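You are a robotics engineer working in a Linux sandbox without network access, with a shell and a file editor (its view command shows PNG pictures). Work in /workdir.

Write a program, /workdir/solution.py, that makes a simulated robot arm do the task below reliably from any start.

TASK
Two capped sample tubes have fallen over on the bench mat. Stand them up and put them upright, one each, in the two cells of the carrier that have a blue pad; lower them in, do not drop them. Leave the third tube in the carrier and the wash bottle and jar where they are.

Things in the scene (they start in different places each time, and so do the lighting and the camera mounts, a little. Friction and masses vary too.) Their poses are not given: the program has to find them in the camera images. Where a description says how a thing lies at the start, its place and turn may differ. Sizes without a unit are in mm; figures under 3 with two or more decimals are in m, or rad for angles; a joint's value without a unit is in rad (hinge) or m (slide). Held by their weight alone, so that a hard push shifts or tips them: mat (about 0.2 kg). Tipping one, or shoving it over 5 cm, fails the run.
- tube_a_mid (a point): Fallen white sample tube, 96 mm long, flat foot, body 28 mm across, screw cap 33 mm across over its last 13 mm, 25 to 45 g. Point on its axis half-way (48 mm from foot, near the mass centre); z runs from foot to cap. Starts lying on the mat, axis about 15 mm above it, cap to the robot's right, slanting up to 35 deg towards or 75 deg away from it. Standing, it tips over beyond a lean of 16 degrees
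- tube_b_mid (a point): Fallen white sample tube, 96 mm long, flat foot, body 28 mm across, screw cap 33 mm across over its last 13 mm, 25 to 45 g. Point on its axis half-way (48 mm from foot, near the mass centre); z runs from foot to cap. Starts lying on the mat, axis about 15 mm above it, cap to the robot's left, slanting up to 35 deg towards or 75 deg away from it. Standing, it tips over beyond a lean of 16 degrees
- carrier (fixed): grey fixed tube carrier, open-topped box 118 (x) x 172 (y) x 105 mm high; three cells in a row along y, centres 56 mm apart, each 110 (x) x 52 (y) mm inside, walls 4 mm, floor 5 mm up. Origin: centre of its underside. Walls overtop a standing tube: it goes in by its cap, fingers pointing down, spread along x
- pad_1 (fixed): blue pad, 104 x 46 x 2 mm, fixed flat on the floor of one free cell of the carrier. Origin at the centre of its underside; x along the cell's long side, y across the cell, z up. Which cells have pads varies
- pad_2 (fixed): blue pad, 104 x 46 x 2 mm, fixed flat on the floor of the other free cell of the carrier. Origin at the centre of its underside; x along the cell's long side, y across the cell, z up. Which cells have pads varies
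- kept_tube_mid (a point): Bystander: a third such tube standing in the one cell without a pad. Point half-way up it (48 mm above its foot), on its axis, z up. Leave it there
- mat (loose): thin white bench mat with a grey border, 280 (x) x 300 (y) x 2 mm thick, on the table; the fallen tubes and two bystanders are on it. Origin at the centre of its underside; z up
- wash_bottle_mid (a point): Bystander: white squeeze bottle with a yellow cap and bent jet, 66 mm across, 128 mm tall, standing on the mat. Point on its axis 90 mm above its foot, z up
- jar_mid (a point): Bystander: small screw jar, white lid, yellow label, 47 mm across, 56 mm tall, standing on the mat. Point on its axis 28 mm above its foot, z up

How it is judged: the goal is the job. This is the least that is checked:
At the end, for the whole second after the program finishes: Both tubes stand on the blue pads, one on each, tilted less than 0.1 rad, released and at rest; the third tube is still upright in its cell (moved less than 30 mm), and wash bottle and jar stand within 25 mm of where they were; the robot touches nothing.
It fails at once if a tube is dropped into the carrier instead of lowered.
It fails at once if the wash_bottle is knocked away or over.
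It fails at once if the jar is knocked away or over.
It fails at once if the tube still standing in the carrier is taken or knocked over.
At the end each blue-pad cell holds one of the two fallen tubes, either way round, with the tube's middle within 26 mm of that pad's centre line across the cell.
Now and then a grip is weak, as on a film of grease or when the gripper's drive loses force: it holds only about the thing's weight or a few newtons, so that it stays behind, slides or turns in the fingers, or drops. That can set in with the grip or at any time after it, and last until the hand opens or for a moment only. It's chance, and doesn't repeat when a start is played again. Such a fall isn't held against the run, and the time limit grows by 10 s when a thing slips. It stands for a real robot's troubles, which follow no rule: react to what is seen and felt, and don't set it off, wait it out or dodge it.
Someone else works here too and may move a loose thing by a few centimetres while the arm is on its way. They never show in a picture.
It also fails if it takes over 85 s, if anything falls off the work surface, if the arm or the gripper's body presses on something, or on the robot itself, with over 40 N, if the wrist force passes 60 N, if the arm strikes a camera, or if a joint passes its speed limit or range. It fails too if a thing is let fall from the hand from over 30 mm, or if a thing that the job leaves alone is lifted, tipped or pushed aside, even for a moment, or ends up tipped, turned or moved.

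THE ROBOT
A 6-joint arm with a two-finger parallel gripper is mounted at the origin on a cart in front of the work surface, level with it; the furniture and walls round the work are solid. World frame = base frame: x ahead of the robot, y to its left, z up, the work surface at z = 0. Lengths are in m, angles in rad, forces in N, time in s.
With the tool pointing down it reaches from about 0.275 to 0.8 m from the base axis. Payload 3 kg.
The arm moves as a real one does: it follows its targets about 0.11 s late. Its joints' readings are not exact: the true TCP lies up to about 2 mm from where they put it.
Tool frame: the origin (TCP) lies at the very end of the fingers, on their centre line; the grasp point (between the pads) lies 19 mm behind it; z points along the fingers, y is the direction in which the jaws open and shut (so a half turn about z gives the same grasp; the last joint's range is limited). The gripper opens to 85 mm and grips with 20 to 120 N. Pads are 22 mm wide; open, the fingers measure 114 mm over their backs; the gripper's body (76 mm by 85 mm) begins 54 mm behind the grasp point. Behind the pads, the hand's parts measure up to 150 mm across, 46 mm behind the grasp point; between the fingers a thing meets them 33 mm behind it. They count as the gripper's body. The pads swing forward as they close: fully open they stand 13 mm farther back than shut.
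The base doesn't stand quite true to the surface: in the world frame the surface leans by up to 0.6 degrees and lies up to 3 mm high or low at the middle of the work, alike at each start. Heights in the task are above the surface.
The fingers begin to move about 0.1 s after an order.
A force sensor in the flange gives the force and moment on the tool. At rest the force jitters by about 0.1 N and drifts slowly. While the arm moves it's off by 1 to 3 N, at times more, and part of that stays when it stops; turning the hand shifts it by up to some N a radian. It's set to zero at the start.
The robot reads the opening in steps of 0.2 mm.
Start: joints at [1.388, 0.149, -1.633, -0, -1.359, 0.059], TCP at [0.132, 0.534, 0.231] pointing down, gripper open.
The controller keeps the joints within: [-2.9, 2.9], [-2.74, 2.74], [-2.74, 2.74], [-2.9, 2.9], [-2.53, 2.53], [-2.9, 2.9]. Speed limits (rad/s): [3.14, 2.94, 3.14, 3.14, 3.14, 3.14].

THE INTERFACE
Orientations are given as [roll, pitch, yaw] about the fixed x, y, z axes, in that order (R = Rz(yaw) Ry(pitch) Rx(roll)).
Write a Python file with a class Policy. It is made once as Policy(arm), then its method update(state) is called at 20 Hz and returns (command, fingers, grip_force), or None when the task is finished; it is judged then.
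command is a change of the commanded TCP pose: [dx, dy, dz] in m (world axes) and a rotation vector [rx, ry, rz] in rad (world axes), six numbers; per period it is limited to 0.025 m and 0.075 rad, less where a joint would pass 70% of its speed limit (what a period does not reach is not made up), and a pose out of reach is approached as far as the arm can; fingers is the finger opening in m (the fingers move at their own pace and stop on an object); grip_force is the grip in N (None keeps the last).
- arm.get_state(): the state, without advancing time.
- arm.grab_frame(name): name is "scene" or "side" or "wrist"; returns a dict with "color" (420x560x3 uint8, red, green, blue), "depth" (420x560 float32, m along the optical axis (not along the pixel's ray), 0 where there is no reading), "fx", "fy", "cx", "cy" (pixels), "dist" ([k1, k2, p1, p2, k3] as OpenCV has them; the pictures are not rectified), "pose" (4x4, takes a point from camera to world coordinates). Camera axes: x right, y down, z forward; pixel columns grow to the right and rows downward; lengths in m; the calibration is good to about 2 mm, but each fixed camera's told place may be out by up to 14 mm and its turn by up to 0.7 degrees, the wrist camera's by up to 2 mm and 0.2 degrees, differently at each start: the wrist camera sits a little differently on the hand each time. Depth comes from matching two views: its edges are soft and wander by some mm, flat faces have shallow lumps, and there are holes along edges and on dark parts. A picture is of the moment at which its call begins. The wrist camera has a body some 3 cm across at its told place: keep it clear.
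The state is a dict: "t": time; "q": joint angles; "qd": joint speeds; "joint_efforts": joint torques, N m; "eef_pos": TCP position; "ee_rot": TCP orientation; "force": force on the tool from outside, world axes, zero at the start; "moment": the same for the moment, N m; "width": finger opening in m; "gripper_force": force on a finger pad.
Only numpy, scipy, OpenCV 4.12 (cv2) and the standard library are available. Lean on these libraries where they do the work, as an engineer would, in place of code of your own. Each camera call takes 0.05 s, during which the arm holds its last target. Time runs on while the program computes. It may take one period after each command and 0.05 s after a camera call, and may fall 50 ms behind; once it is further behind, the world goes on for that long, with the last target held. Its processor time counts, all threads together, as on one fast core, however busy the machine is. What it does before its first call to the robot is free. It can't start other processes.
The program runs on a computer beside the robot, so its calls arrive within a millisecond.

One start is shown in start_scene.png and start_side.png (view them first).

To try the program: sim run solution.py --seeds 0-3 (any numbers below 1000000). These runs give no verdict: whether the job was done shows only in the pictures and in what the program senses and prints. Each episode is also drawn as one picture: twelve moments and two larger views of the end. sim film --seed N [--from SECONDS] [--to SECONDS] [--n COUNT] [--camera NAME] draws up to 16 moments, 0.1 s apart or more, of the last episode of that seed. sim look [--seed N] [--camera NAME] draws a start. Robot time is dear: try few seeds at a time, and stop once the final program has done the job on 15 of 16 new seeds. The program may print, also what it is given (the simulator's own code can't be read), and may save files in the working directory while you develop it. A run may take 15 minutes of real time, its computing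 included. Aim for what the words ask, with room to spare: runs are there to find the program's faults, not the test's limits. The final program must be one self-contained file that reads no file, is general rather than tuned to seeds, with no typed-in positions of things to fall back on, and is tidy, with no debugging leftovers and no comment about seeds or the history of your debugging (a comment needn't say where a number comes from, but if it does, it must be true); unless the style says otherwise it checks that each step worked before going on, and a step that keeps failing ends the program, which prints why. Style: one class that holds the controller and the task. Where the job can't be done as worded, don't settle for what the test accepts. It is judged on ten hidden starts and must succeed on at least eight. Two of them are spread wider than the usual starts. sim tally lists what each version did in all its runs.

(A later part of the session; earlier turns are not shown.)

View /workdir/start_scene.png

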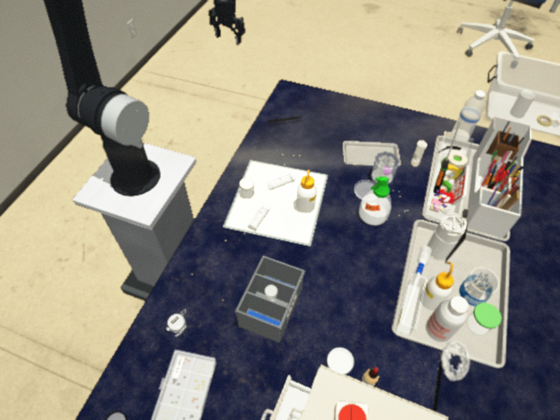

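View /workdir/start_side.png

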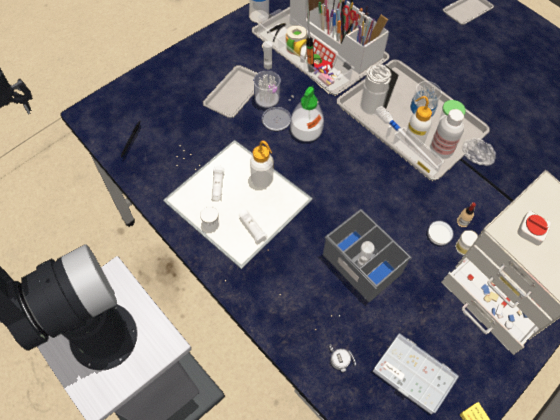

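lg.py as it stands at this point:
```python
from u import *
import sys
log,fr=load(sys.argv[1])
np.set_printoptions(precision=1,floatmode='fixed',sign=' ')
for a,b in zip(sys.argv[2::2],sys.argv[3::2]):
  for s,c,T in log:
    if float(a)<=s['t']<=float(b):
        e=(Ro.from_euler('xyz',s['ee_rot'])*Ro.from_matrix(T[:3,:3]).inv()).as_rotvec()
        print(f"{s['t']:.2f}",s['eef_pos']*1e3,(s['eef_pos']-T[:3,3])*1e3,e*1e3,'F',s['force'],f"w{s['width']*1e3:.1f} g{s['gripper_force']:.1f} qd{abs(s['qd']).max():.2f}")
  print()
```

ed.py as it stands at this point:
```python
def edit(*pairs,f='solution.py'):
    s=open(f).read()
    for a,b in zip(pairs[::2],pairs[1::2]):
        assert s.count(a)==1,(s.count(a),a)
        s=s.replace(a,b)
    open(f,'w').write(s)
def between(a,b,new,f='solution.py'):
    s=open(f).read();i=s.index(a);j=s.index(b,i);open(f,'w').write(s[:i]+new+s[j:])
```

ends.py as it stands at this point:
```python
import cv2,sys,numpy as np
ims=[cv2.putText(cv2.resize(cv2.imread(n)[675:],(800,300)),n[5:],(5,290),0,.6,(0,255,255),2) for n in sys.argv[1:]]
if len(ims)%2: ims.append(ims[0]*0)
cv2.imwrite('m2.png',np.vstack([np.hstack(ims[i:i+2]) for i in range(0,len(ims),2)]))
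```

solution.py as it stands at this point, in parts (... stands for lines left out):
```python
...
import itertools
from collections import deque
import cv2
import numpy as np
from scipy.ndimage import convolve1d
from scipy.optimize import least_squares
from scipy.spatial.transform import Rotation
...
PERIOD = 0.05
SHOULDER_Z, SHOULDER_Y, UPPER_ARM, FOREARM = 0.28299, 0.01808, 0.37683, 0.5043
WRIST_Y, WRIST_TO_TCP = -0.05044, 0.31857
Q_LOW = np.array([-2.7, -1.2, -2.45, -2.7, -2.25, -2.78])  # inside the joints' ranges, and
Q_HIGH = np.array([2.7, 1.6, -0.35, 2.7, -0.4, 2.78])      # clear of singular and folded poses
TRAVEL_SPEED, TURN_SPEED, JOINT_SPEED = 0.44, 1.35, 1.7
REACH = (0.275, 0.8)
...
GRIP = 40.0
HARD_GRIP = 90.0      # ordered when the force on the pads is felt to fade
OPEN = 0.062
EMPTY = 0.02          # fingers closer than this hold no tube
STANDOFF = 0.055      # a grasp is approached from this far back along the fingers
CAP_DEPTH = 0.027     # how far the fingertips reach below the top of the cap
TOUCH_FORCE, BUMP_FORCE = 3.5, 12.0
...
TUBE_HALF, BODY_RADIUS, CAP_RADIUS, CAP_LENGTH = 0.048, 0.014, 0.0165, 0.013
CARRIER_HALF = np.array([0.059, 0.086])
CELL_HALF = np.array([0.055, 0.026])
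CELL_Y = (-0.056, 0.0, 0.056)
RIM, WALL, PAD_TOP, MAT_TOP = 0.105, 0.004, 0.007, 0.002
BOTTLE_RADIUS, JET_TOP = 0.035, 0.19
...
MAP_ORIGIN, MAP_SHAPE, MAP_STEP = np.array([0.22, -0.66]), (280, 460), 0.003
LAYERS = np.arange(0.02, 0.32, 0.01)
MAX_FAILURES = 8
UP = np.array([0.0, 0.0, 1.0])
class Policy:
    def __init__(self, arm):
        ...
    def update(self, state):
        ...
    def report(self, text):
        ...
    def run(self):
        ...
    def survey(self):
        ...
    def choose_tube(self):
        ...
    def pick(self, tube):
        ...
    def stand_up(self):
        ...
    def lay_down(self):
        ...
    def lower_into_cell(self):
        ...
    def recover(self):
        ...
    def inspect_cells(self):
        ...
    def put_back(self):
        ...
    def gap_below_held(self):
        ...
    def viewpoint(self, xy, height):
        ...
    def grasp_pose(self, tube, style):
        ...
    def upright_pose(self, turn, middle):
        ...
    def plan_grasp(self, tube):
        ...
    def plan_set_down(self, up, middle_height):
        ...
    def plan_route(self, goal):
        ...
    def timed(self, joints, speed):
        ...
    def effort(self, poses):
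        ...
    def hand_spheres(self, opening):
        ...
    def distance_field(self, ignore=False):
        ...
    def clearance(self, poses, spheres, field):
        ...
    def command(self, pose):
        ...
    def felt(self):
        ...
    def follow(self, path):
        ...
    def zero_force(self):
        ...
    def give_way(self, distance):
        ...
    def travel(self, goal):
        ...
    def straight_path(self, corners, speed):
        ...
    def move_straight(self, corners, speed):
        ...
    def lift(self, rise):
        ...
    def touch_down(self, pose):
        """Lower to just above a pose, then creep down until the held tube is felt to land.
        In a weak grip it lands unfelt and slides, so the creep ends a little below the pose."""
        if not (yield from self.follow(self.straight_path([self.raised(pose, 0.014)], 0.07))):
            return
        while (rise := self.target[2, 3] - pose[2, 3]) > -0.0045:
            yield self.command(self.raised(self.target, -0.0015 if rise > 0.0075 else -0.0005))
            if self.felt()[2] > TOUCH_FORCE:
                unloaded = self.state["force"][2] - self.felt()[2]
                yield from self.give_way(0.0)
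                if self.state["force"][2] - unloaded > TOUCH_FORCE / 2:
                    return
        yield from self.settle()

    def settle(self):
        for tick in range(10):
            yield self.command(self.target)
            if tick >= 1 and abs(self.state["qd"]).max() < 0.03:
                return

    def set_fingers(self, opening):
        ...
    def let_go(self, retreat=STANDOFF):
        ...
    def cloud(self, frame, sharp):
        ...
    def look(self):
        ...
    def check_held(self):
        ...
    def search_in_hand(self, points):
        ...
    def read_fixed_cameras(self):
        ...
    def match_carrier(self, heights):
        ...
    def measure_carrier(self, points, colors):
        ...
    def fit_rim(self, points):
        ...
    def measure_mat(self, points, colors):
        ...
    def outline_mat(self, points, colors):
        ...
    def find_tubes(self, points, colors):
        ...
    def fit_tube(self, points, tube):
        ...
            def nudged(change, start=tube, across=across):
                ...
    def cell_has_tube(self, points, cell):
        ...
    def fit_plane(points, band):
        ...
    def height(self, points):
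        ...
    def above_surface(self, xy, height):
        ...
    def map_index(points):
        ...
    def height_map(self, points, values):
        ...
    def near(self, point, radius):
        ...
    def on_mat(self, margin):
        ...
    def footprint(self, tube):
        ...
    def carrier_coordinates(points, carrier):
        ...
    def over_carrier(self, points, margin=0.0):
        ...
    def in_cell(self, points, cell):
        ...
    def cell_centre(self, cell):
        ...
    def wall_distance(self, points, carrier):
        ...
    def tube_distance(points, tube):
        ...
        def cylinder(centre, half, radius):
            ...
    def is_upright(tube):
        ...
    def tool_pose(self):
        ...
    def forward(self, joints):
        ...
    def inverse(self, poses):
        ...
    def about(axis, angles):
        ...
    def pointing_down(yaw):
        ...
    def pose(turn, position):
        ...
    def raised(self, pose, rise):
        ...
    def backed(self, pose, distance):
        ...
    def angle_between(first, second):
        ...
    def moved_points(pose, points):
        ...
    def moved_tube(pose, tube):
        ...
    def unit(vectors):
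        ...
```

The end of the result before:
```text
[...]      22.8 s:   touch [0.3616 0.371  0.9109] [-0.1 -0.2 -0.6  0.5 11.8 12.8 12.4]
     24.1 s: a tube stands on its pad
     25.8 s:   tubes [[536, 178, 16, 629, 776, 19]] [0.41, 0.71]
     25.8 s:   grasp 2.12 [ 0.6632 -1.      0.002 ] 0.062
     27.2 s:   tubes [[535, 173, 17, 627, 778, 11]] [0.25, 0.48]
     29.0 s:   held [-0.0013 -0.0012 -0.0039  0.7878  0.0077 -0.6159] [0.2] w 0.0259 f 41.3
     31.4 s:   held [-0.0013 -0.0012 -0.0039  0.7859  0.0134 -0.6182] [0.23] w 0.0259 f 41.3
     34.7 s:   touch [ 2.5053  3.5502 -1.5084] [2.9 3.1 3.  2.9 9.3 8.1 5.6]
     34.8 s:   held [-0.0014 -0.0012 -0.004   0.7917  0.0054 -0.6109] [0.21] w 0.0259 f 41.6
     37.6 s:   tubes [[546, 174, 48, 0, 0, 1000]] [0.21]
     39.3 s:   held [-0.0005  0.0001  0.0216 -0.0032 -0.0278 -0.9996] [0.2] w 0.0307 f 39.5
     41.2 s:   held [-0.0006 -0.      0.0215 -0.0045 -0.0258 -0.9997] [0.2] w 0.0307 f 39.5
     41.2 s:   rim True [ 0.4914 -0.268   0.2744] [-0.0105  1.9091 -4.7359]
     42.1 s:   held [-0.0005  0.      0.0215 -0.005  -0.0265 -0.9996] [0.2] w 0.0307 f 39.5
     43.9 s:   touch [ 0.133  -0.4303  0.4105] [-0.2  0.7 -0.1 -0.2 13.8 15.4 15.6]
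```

```bash
cd /workdir; python3 lg.py r4436 32.5 34.8; sim tally | tail -2
```

```text
32.53 [ 545.9  165.7   51.4] [-0.3  1.1  2.0] [-0.8 -0.7  1.7] F [ 1.4  0.3  0.1] w25.9 g41.3 qd0.02
32.58 [ 545.9  165.7   50.9] [-0.3  1.1  2.0] [-0.8 -0.7  1.8] F [ 1.9  0.0  0.2] w25.9 g41.3 qd0.02
32.63 [ 545.9  165.8   50.4] [-0.3  1.2  2.0] [-0.8 -0.7  1.9] F [ 1.6  0.6  0.4] w25.9 g41.3 qd0.02
32.68 [ 545.9  165.8   49.9] [-0.3  1.3  2.0] [-0.7 -0.8  1.9] F [ 1.8  0.3  0.8] w25.9 g41.3 qd0.02
32.73 [ 545.9  165.9   49.4] [-0.3  1.3  2.0] [-0.7 -0.8  2.0] F [ 2.3  0.3  0.8] w25.9 g41.3 qd0.02
32.78 [ 545.9  165.9   48.9] [-0.3  1.4  2.0] [-0.7 -0.8  2.1] F [ 2.3  0.2  0.5] w25.9 g41.3 qd0.02
32.83 [ 545.9  166.0   48.4] [-0.3  1.4  2.0] [-0.7 -0.8  2.2] F [ 2.4  0.0  0.7] w25.9 g41.3 qd0.02
32.88 [ 545.9  166.0   47.9] [-0.3  1.4  2.0] [-0.7 -0.8  2.2] F [ 1.9 -0.0  1.0] w25.9 g41.3 qd0.02
32.93 [ 545.9  166.1   47.4] [-0.3  1.5  2.0] [-0.7 -0.8  2.3] F [ 2.3 -0.1  1.1] w25.9 g41.3 qd0.02
32.98 [ 545.9  166.1   47.0] [-0.3  1.5  2.1] [-0.8 -0.8  2.4] F [ 2.1  0.1  2.1] w25.9 g41.4 qd0.02
33.03 [ 546.2  166.2   46.9] [ 0.0  0.0  0.0] [-1.3 -1.5  2.7] F [ 1.0 -1.7  8.2] w25.9 g41.7 qd0.03
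33.08 [ 546.5  166.4   46.9] [ 0.3  0.2 -0.0] [-1.5 -2.1  3.2] F [ 0.5 -1.7 10.1] w25.9 g41.8 qd0.01
33.13 [ 546.8  166.8   47.0] [ 0.6  0.6  0.1] [-0.8 -2.4  3.3] F [ 1.4 -0.0  0.9] w25.9 g41.3 qd0.02
33.18 [ 547.0  167.0   47.2] [ 0.9  0.8  0.8] [-0.3 -2.9  3.3] F [ 1.6 -0.2 -0.1] w25.9 g41.3 qd0.01
33.23 [ 547.2  167.2   47.3] [ 1.0  1.0  1.5] [-0.1 -3.2  3.3] F [ 1.4  0.0  0.2] w25.9 g41.3 qd0.01
33.28 [ 547.2  167.2   47.4] [ 1.1  1.0  2.0] [ 0.0 -3.3  3.3] F [ 1.4 -0.2  0.2] w25.9 g41.3 qd0.00
33.33 [ 547.3  167.2   47.4] [ 1.1  1.0  2.5] [ 0.0 -3.3  3.3] F [ 1.4  0.2  0.6] w25.9 g41.3 qd0.01
33.38 [ 547.2  167.2   47.0] [ 1.0  1.0  2.6] [-0.4 -2.8  3.3] F [ 1.1  0.4  0.6] w25.9 g41.3 qd0.02
33.43 [ 547.3  167.1   46.8] [ 0.0  0.0  0.0] [-1.1 -2.7  3.2] F [ 1.3 -1.1 12.0] w25.9 g41.9 qd0.02
33.48 [ 547.5  167.3   46.8] [ 0.3  0.2 -0.0] [-1.1 -2.8  3.1] F [-0.2 -3.0 14.0] w25.9 g41.9 qd0.02
33.53 [ 547.9  167.8   47.0] [ 0.6  0.7  0.1] [-0.1 -3.2  3.3] F [ 2.0  0.1  1.0] w25.9 g41.3 qd0.02
33.58 [ 548.1  168.0   47.1] [ 0.8  0.9  0.2] [ 0.3 -2.9  3.1] F [ 2.6 -0.0 -0.2] w25.9 g41.3 qd0.05
33.63 [ 547.9  168.0   47.0] [ 0.6  0.8  0.1] [ 0.5 -1.8  2.4] F [ 3.4  0.2  1.3] w25.9 g41.3 qd0.03
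33.68 [ 547.9  168.0   47.0] [ 0.6  0.8  0.6] [ 0.7 -1.3  2.1] F [ 3.3 -0.2  1.5] w25.9 g41.3 qd0.01
33.73 [ 547.9  168.0   47.0] [ 0.6  0.8  1.1] [ 0.7 -1.1  2.0] F [ 3.4 -0.1  1.8] w25.9 g41.4 qd0.01
33.78 [ 547.9  168.0   47.0] [ 0.6  0.8  1.6] [ 0.8 -1.1  1.9] F [ 3.5 -0.6  1.8] w25.9 g41.3 qd0.00
33.83 [ 547.9  168.0   46.9] [ 0.6  0.8  2.1] [ 0.8 -1.1  1.9] F [ 3.6 -0.5  2.0] w25.9 g41.3 qd0.00
33.88 [ 547.9  167.9   46.9] [ 0.0  0.0  0.0] [ 0.3 -1.1  1.8] F [ 4.6 -0.6 10.1] w25.9 g41.8 qd0.02
33.93 [ 548.1  167.9   46.9] [ 0.2 -0.0  0.0] [-0.3 -1.3  1.3] F [ 3.0 -0.4  8.4] w25.9 g41.7 qd0.01
33.98 [ 548.2  168.1   46.9] [ 0.3  0.1  0.1] [-0.2 -1.5  1.2] F [ 2.8 -0.6  3.2] w25.9 g41.4 qd0.01
34.03 [ 548.3  168.1   46.9] [ 0.4  0.2  0.6] [ 0.4 -1.5  0.7] F [ 3.3  0.0  1.9] w25.9 g41.3 qd0.03
34.08 [ 548.2  168.1   46.9] [ 0.3  0.2  1.1] [ 0.6 -0.9  0.3] F [ 3.4 -0.4  3.2] w25.9 g41.4 qd0.01
34.13 [ 548.3  168.2   46.9] [ 0.4  0.2  1.6] [ 0.8 -0.9  0.1] F [ 2.9 -0.9  2.4] w25.9 g41.3 qd0.00
34.18 [ 548.3  168.2   46.9] [ 0.0  0.0  0.0] [ 0.6 -0.9  0.1] F [ 3.5 -0.4  6.1] w25.9 g41.5 qd0.01
34.23 [ 548.4  168.1   46.9] [ 0.1 -0.1 -0.0] [ 0.0 -1.0 -0.3] F [ 3.2  0.2  7.1] w25.9 g41.6 qd0.01
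34.28 [ 548.5  168.2   46.9] [ 0.2  0.0  0.0] [ 0.1 -1.1 -0.4] F [ 2.3 -1.0  3.3] w25.9 g41.4 qd0.00
34.33 [ 548.5  168.2   46.9] [ 0.2  0.0  0.0] [-0.0 -1.0 -0.3] F [ 2.5 -0.8  2.9] w25.9 g41.4 qd0.04
34.38 [ 548.5  168.2   46.9] [ 0.2  0.0  0.5] [-0.5 -0.6  0.2] F [ 2.5 -0.7  2.7] w25.9 g41.4 qd0.01
34.43 [ 548.5  168.2   46.9] [ 0.2  0.0  1.0] [-0.6 -0.5  0.3] F [ 2.7 -0.8  2.9] w25.9 g41.4 qd0.00
34.48 [ 548.5  168.2   46.9] [ 0.2  0.0  1.5] [-0.6 -0.5  0.3] F [ 2.6 -0.6  2.8] w25.9 g41.4 qd0.00
34.53 [ 548.5  168.2   46.9] [ 0.2  0.0  2.0] [-0.6 -0.5  0.3] F [ 2.7 -0.6  2.6] w25.9 g41.4 qd0.00
34.58 [ 548.5  168.1   46.9] [ 0.0  0.0  0.0] [-1.1 -0.5  0.3] F [ 2.8 -0.8  9.1] w25.9 g41.8 qd0.02
34.63 [ 548.7  168.1   46.9] [ 0.1 -0.1  0.0] [-1.8 -0.7 -0.2] F [ 2.0 -0.2  7.9] w25.9 g41.8 qd0.01
34.68 [ 548.7  168.1   46.9] [ 0.2 -0.0  0.0] [-1.8 -0.7 -0.3] F [ 1.4 -0.6  5.4] w25.9 g41.6 qd0.00
34.73 [ 548.7  168.1   46.9] [ 0.2 -0.0  0.0] [-1.8 -0.7 -0.3] F [ 1.4 -0.7  5.1] w25.9 g41.6 qd0.00
34.78 [ 548.7  168.1   46.9] [ 0.2 -0.0  0.0] [-1.8 -0.7 -0.3] F [ 1.6 -0.5  5.7] w25.9 g41.6 qd0.00

version 5, dev.py: 8 runs, on seeds 10-17; peak wrist force 16 N, highest fall 0 mm, largest shift of a thing to be left alone 0 mm
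The program as it stands hasn't run.
```

```bash
cd /workdir; python3 - <<'E'
from ed import *
between('        while (rise :=','    def settle','''        last_touch = np.inf
        while (rise := self.target[2, 3] - pose[2, 3]) > -0.0045:
            yield self.command(self.raised(self.target, -0.0015 if rise > 0.0075 else -0.0005))
            if self.felt()[2] > TOUCH_FORCE:
                touch, unloaded = self.state["eef_pos"][2], self.state["force"][2] - self.felt()[2]
                yield self.command(self.raised(self.target, touch - self.target[2, 3]))
                yield from self.settle()
                # A true landing leaves a load, or is felt again at the same height.
                if self.state["force"][2] - unloaded > TOUCH_FORCE / 2 or touch > last_touch - 0.001:
                    return
                last_touch = touch
                self.zero_force()
        yield from self.settle()

''')
E
sed -n '/def touch_down/,/def settle/p' solution.py
# provoke the paths that chance has not: (a) lay-down and regrasp, (b) a tube that is not where it was planned
cat > inj.py <<'E'

_Q=Policy
class Policy(_Q):
    n_set=0; n_choose=0
    def plan_set_down(s,up,h):
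        s.n_set+=1
        return None if s.n_set==1 else _Q.plan_set_down(s,up,h)
    def choose_tube(s):
        t=yield from _Q.choose_tube(s); s.n_choose+=1
        if s.n_choose==1: t[0]+=0.025*np.cross(t[1],UP)
        return t
    def fit_rim(s,p):
        if s.held is not None and not getattr(s,'once',0):
            s.once=1; raise RuntimeError('injected fault over the carrier')
        return _Q.fit_rim(s,p)
E
cat solution.py tail.py inj.py > dev_inj.py; sim run dev_inj.py --seeds 19 | grep -v ' held'
```

```text
    def touch_down(self, pose):
        """Lower to just above a pose, then creep down until the held tube is felt to land.
        In a weak grip it lands unfelt and slides, so the creep ends a little below the pose."""
        if not (yield from self.follow(self.straight_path([self.raised(pose, 0.014)], 0.07))):
            return
        last_touch = np.inf
        while (rise := self.target[2, 3] - pose[2, 3]) > -0.0045:
            yield self.command(self.raised(self.target, -0.0015 if rise > 0.0075 else -0.0005))
            if self.felt()[2] > TOUCH_FORCE:
                touch, unloaded = self.state["eef_pos"][2], self.state["force"][2] - self.felt()[2]
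                yield self.command(self.raised(self.target, touch - self.target[2, 3]))
                yield from self.settle()
                # A true landing leaves a load, or is felt again at the same height.
                if self.state["force"][2] - unloaded > TOUCH_FORCE / 2 or touch > last_touch - 0.001:
                    return
                last_touch = touch
                self.zero_force()
        yield from self.settle()

    def settle(self):
seed 19: stopped at 60.62 s: the program stopped with an error, or used up its computing time (60.62 s, 1.07 s of it while the program computed)
  peaks (forces smoothed over 0.04 s; joint_speed as a share of its limit): {'wrist_N': 11.37, 'joint_speed': 0.53}
  printed:
    Traceback (most recent call last):
      File "/workdir/dev_inj.py", line 918, in update
        s.log.append((st,c,s.target)); s.dump('l',s.log[-1])
                                       ~~~~~~^^^^^^^^^^^^^^^
      File "/workdir/dev_inj.py", line 913, in dump
        def dump(s,k,x): pickle.dump((k,x),s.fh); s.fh.flush()
                                                  ~~~~~~~~~~^^
    OSError: [Errno 27] File too large
    /workdir/d/r837d.pk
      2.8 s:   rim True [ 0.4221 -0.2126  0.0261] [-1.8947 -2.5764 26.1432]
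      4.0 s:   tubes [[493, -21, 15, 265, -963, 21], [551, 118, 16, 783, 621, 17]] [0.4, 0.71, 0.42, 0.66]
      4.0 s:   grasp -inf [0.7854 1.     0.002 ] 0.062
      4.0 s: step failed: there is no room to grip the tube
      5.6 s:   tubes [[492, -21, 16, 278, -960, 15], [550, 117, 16, 786, 617, 17]] [0.76, 0.41, 0.41, 0.73]
      5.6 s:   grasp 2.34 [0.384 1.    0.002] 0.062
      7.7 s:   tubes [[493, -23, 16, 273, -961, 15], [551, 115, 16, 782, 622, 21]] [0.68, 0.26, 0.33, 0.75, 1.98]
     10.3 s:   WEAK True 4.9
     10.4 s:   WEAK False 93.0
     11.9 s:   touch [0.1738 0.4832 0.5503] [-0.1  0.3  1.2  3.7  7.2  9.4  9.6]
     12.9 s: step failed: the tube could not be stood up with this grip
     16.8 s:   tubes [[509, -11, 15, -174, -984, 23], [551, 117, 16, 780, 624, 18]] [0.75, 0.37, 0.38, 0.73, 1.46]
     16.8 s:   grasp 2.45 [0.384 1.    0.002] 0.062
     18.9 s:   tubes [[510, -12, 16, -168, -985, 17], [551, 115, 16, 780, 624, 25]] [0.72, 0.25, 0.27, 0.34]
     24.5 s:   touch [0.2744 0.2999 2.1787] [-0.2 -0.6 -0.1 -0.2  3.3  9.3  8.1]
     27.5 s:   tubes [[490, -30, 49, 0, 0, 1000]] [0.23]
     30.7 s: step failed: injected fault over the carrier
     34.0 s:   touch [ 0.2468 -0.0188  0.0006] [ 1.7  1.1  0.8  0.8  6.  12.2 10.8]
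     37.5 s:   tubes [[551, 118, 16, 783, 621, 17], [526, -45, 49, 0, 0, 1000]] [0.42, 0.75, 0.29]
     39.4 s:   tubes [[524, -51, 49, 0, 0, 1000]] [0.22]
     42.6 s:   rim True [ 0.4214 -0.2149  0.0276] [-0.6744 -2.2908  1.4482]
     45.2 s:   touch [ 0.2031 -0.2849  0.7761] [ 0.2  0.7  0.8  0.3 10.5 12.2 11.4]
     46.5 s: a tube stands on its pad
     48.4 s:   tubes [[551, 118, 16, 785, 618, 22]] [0.41, 0.65]
     48.4 s:   grasp 2.15 [ 0.6632 -1.      0.002 ] 0.062
     49.9 s:   tubes [[549, 115, 16, 781, 623, 15]] [0.22, 0.47]
     55.8 s:   touch [ 0.3367  0.1149 -0.2299] [-0.6 -1.3 -0.8 -0.7  5.8  8.6  6.4]
     58.9 s:   tubes [[543, 112, 49, 0, 0, 1000]] [0.22]
     60.2 s:   WEAK True 7.1
     60.4 s:   WEAK False 88.7
    Traceback (most recent call last):
      File "/workdir/dev_inj.py", line 915, in update
        try: c=_P.update(s,st)
               ~~~~~~~~~^^^^^^
      File "/workdir/dev_inj.py", line 74, in update
        return next(self.steps, None)
      File "/workdir/dev_inj.py", line 91, in run
        yield from self.pick(tube)
      File "/workdir/dev_inj.py", line 157, in pick
        yield from self.check_held()
      File "/workdir/dev_inj.py", line 938, in check_held
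        try: return (yield from _P.check_held(s))
                     ^^^^^^^^^^^^^^^^^^^^^^^^^^^
      File "/workdir/dev_inj.py", line 563, in check_held
        frame = self.arm.grab_frame("wrist")
      File "/workdir/dev_inj.py", line 908, in grab_frame
        p.dump('f',(n,p.state,f,{k:getattr(p,k,None) for k in('plane','carrier','held','mat','camera','bottle','heights','target')})); return f
        ~~~~~~^^^^^^^^^^^^^^^^^^^^^^^^^^^^^^^^^^^^^^^^^^^^^^^^^^^^^^^^^^^^^^^^^^^^^^^^^^^^^^^^^^^^^^^^^^^^^^^^^^^^^^^^^^^^^^^^^^^^^^^
      File "/workdir/dev_inj.py", line 913, in dump
        def dump(s,k,x): pickle.dump((k,x),s.fh); s.fh.flush()
                         ~~~~~~~~~~~^^^^^^^^^^^^
    OSError: [Errno 27] File too large
    
    Exception ignored in: <_io.BufferedWriter name='/workdir/d/r837d.pk'>
    OSError: [Errno 27] File too large
seed 19 drawn, picture: /workdir/pics/film_21_19.png
1 run
```

```bash
cd /workdir; rm -f d/r*.pk; python3 - <<'E'
import re
s=open('solution.py').read()
print('unused:',[n for n in set(re.findall(r'def (\w+)',s)+re.findall(r'\b[A-Z][A-Z_]{2,}\b',s)) if len(re.findall(r'\b'+n+r'\b',s))<2 and 'cv2.'+n not in s], max(map(len,s.splitlines())), len(s.splitlines()))
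E
sim run solution.py --seeds 1000-1007
```

```text
unused: ['__init__'] 110 897
seed 1000: ran (44.25 s, 0.55 s of it while the program computed)
  peaks (forces smoothed over 0.04 s; joint_speed as a share of its limit): {'wrist_N': 12.35, 'joint_speed': 0.53}
  printed:
     21.2 s: a tube stands on its pad
     41.5 s: a tube stands on its pad
     42.9 s: done: a tube stands on each blue pad
seed 1001: ran (47.12 s, 0.57 s of it while the program computed)
  peaks (forces smoothed over 0.04 s; joint_speed as a share of its limit): {'wrist_N': 11.14, 'joint_speed': 0.48}
  printed:
     23.1 s: a tube stands on its pad
     43.9 s: a tube stands on its pad
     45.8 s: done: a tube stands on each blue pad
seed 1002: ran (47.03 s, 0.53 s of it while the program computed)
  peaks (forces smoothed over 0.04 s; joint_speed as a share of its limit): {'wrist_N': 16.03, 'joint_speed': 0.53}
  printed:
     22.7 s: a tube stands on its pad
     44.1 s: a tube stands on its pad
     45.7 s: done: a tube stands on each blue pad
seed 1003: ran (56.82 s, 0.77 s of it while the program computed)
  peaks (forces smoothed over 0.04 s; joint_speed as a share of its limit): {'wrist_N': 12.79, 'joint_speed': 0.53}
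  printed:
     21.9 s: a tube stands on its pad
     31.0 s: step failed: the tube could not be stood up with this grip
     53.3 s: a tube stands on its pad
     55.5 s: done: a tube stands on each blue pad
seed 1004: ran (46.65 s, 0.55 s of it while the program computed)
  peaks (forces smoothed over 0.04 s; joint_speed as a share of its limit): {'wrist_N': 13.08, 'joint_speed': 0.53}
  printed:
     22.5 s: a tube stands on its pad
     43.9 s: a tube stands on its pad
     45.3 s: done: a tube stands on each blue pad
seed 1005: ran (46.43 s, 0.58 s of it while the program computed)
  peaks (forces smoothed over 0.04 s; joint_speed as a share of its limit): {'wrist_N': 11.24, 'joint_speed': 0.53}
  printed:
     22.8 s: a tube stands on its pad
     43.0 s: a tube stands on its pad
     45.1 s: done: a tube stands on each blue pad
seed 1006: ran (46.69 s, 0.54 s of it while the program computed)
  peaks (forces smoothed over 0.04 s; joint_speed as a share of its limit): {'wrist_N': 13.66, 'joint_speed': 0.57}
  printed:
     23.7 s: a tube stands on its pad
     43.8 s: a tube stands on its pad
     45.3 s: done: a tube stands on each blue pad
seed 1007: ran (45.95 s, 0.6 s of it while the program computed)
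  peaks (forces smoothed over 0.04 s; joint_speed as a share of its limit): {'wrist_N': 14.76, 'joint_speed': 0.57}
  printed:
     23.1 s: a tube stands on its pad
     42.8 s: a tube stands on its pad
     44.6 s: done: a tube stands on each blue pad
seed 1000 drawn, picture: /workdir/pics/film_29_1000.png
seed 1001 drawn, picture: /workdir/pics/film_29_1001.png
seed 1002 drawn, picture: /workdir/pics/film_29_1002.png
seed 1003 drawn, picture: /workdir/pics/film_29_1003.png
seed 1004 drawn, picture: /workdir/pics/film_29_1004.png
seed 1005 drawn, picture: /workdir/pics/film_29_1005.png
seed 1006 drawn, picture: /workdir/pics/film_29_1006.png
seed 1007 drawn, picture: /workdir/pics/film_29_1007.png
8 run
```

```bash
cd /workdir; python3 ends.py pics/film_29_*; f=$(sim film --seed 1003 --from 23.5 --to 42 --n 16 --camera side | grep -o '/workdir/.*png'); cp $f m.png; sim tally | tail -2
```

View /workdir/m2.png

View /workdir/m.png

```text
version 6, dev_inj.py: 1 runs, on seeds 19; peak wrist force 11 N, highest fall 0 mm, largest shift of a thing to be left alone 0 mm
version 7, solution.py as it stands: 8 runs, on seeds 1000-1007; peak wrist force 16 N, highest fall 0 mm, largest shift of a thing to be left alone 0 mm
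```

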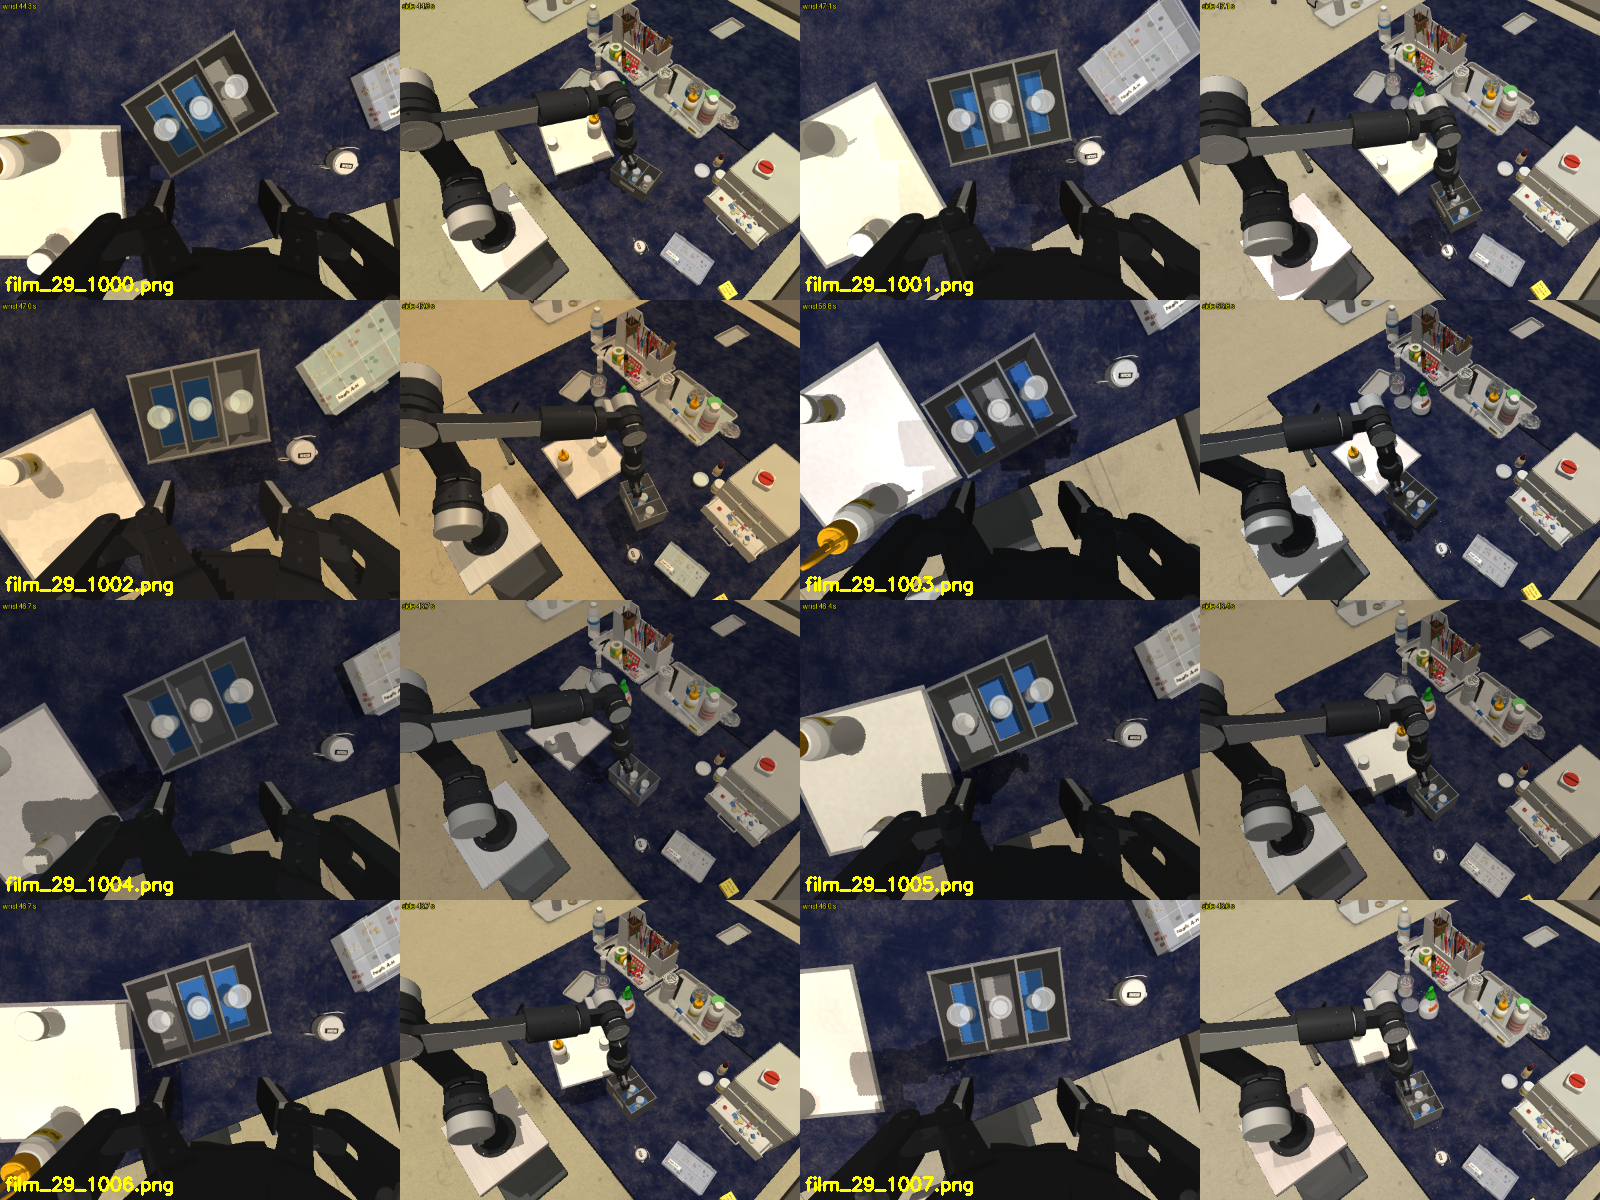

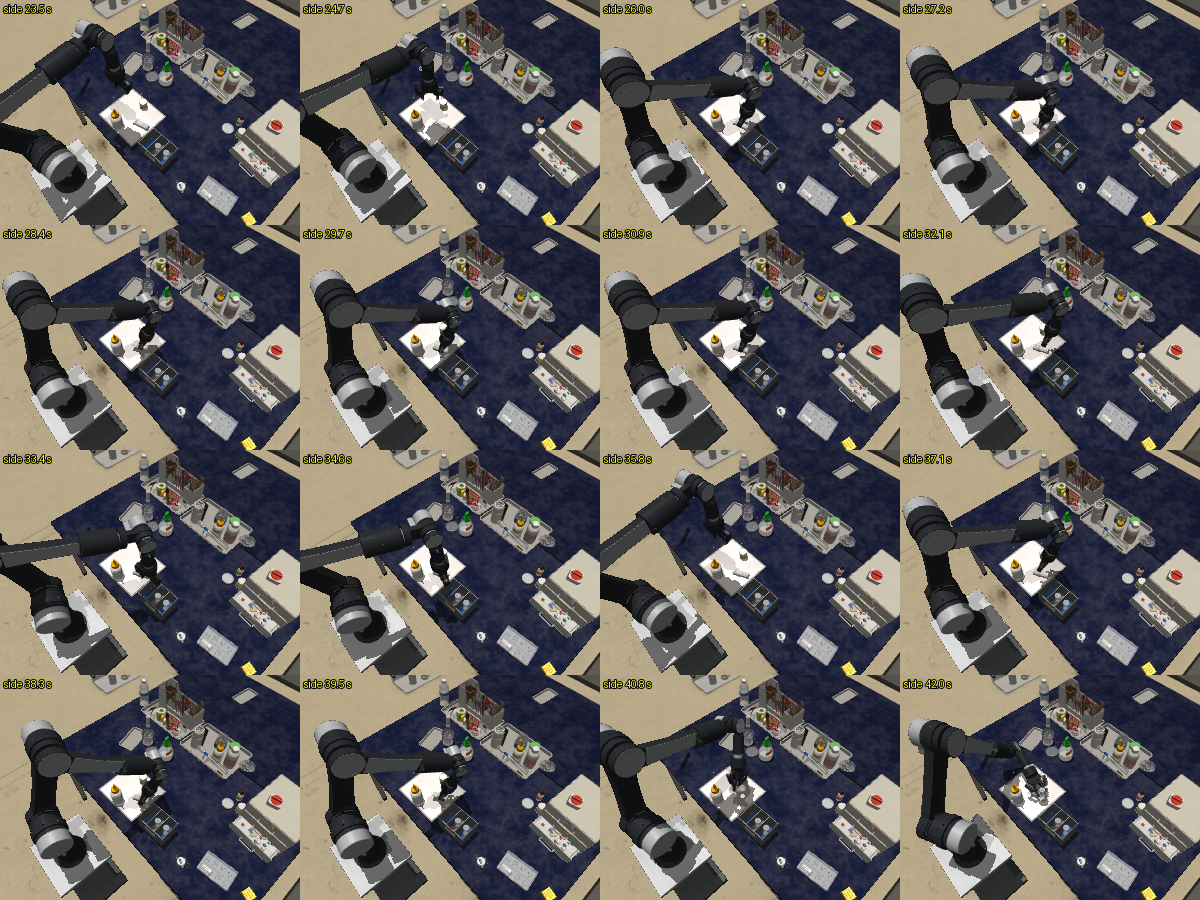

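```bash
cd /workdir; sim run solution.py --seeds 1008-1015 | tee o2.txt | grep -v drawn; python3 ends.py $(grep -o 'pics/film.*png' o2.txt); sim tally | tail -1
```

View /workdir/m2.png

```text
seed 1008: ran (46.51 s, 0.51 s of it while the program computed)
  peaks (forces smoothed over 0.04 s; joint_speed as a share of its limit): {'wrist_N': 15.35, 'joint_speed': 0.53}
  printed:
     23.0 s: a tube stands on its pad
     43.4 s: a tube stands on its pad
     45.2 s: done: a tube stands on each blue pad
seed 1009: ran (44.58 s, 0.58 s of it while the program computed)
  peaks (forces smoothed over 0.04 s; joint_speed as a share of its limit): {'wrist_N': 15.56, 'joint_speed': 0.53}
  printed:
     22.1 s: a tube stands on its pad
     41.8 s: a tube stands on its pad
     43.2 s: done: a tube stands on each blue pad
seed 1010: ran (68.38 s, 0.97 s of it while the program computed)
  peaks (forces smoothed over 0.04 s; joint_speed as a share of its limit): {'wrist_N': 10.51, 'joint_speed': 0.53}
  printed:
     22.7 s: a tube stands on its pad
     31.9 s: step failed: the tube could not be stood up with this grip
     43.2 s: step failed: the tube could not be stood up with this grip
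     65.0 s: a tube stands on its pad
     67.0 s: done: a tube stands on each blue pad
seed 1011: ran (48.14 s, 0.54 s of it while the program computed)
  peaks (forces smoothed over 0.04 s; joint_speed as a share of its limit): {'wrist_N': 14.45, 'joint_speed': 0.53}
  printed:
     23.6 s: a tube stands on its pad
     44.4 s: a tube stands on its pad
     46.8 s: done: a tube stands on each blue pad
seed 1012: ran (44.94 s, 0.54 s of it while the program computed)
  peaks (forces smoothed over 0.04 s; joint_speed as a share of its limit): {'wrist_N': 17.34, 'joint_speed': 0.53}
  printed:
     21.9 s: a tube stands on its pad
     41.9 s: a tube stands on its pad
     43.6 s: done: a tube stands on each blue pad
seed 1013: ran (47.75 s, 0.55 s of it while the program computed)
  peaks (forces smoothed over 0.04 s; joint_speed as a share of its limit): {'wrist_N': 12.15, 'joint_speed': 0.51}
  printed:
     23.2 s: a tube stands on its pad
     44.4 s: a tube stands on its pad
     46.4 s: done: a tube stands on each blue pad
seed 1014: ran (46.35 s, 0.5 s of it while the program computed)
  peaks (forces smoothed over 0.04 s; joint_speed as a share of its limit): {'wrist_N': 15.32, 'joint_speed': 0.53}
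  printed:
     22.8 s: a tube stands on its pad
     43.0 s: a tube stands on its pad
     45.0 s: done: a tube stands on each blue pad
seed 1015: ran (48.44 s, 0.59 s of it while the program computed)
  peaks (forces smoothed over 0.04 s; joint_speed as a share of its limit): {'wrist_N': 11.1, 'joint_speed': 0.53}
  printed:
     23.2 s: a tube stands on its pad
     44.8 s: a tube stands on its pad
     47.1 s: done: a tube stands on each blue pad
8 run
version 7, solution.py as it stands: 16 runs, on seeds 1000-1015; peak wrist force 17 N, highest fall 0 mm, largest shift of a thing to be left alone 0 mm
```

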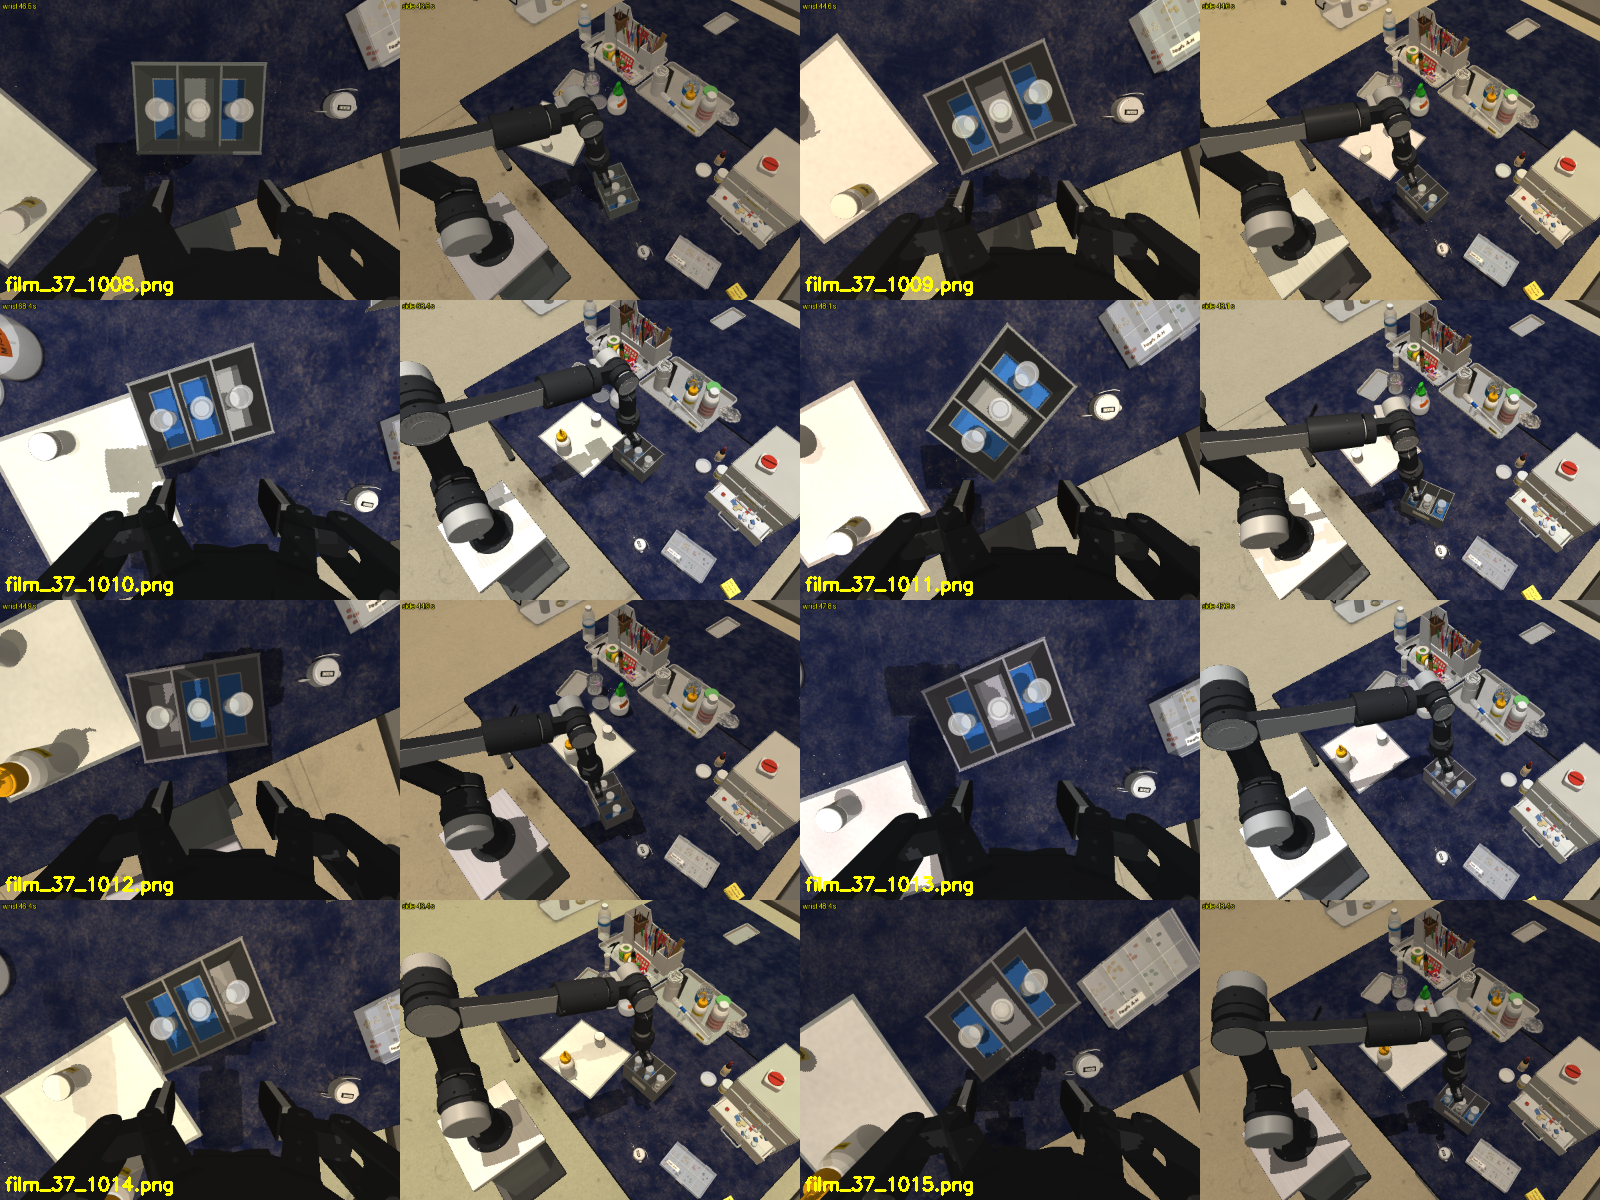

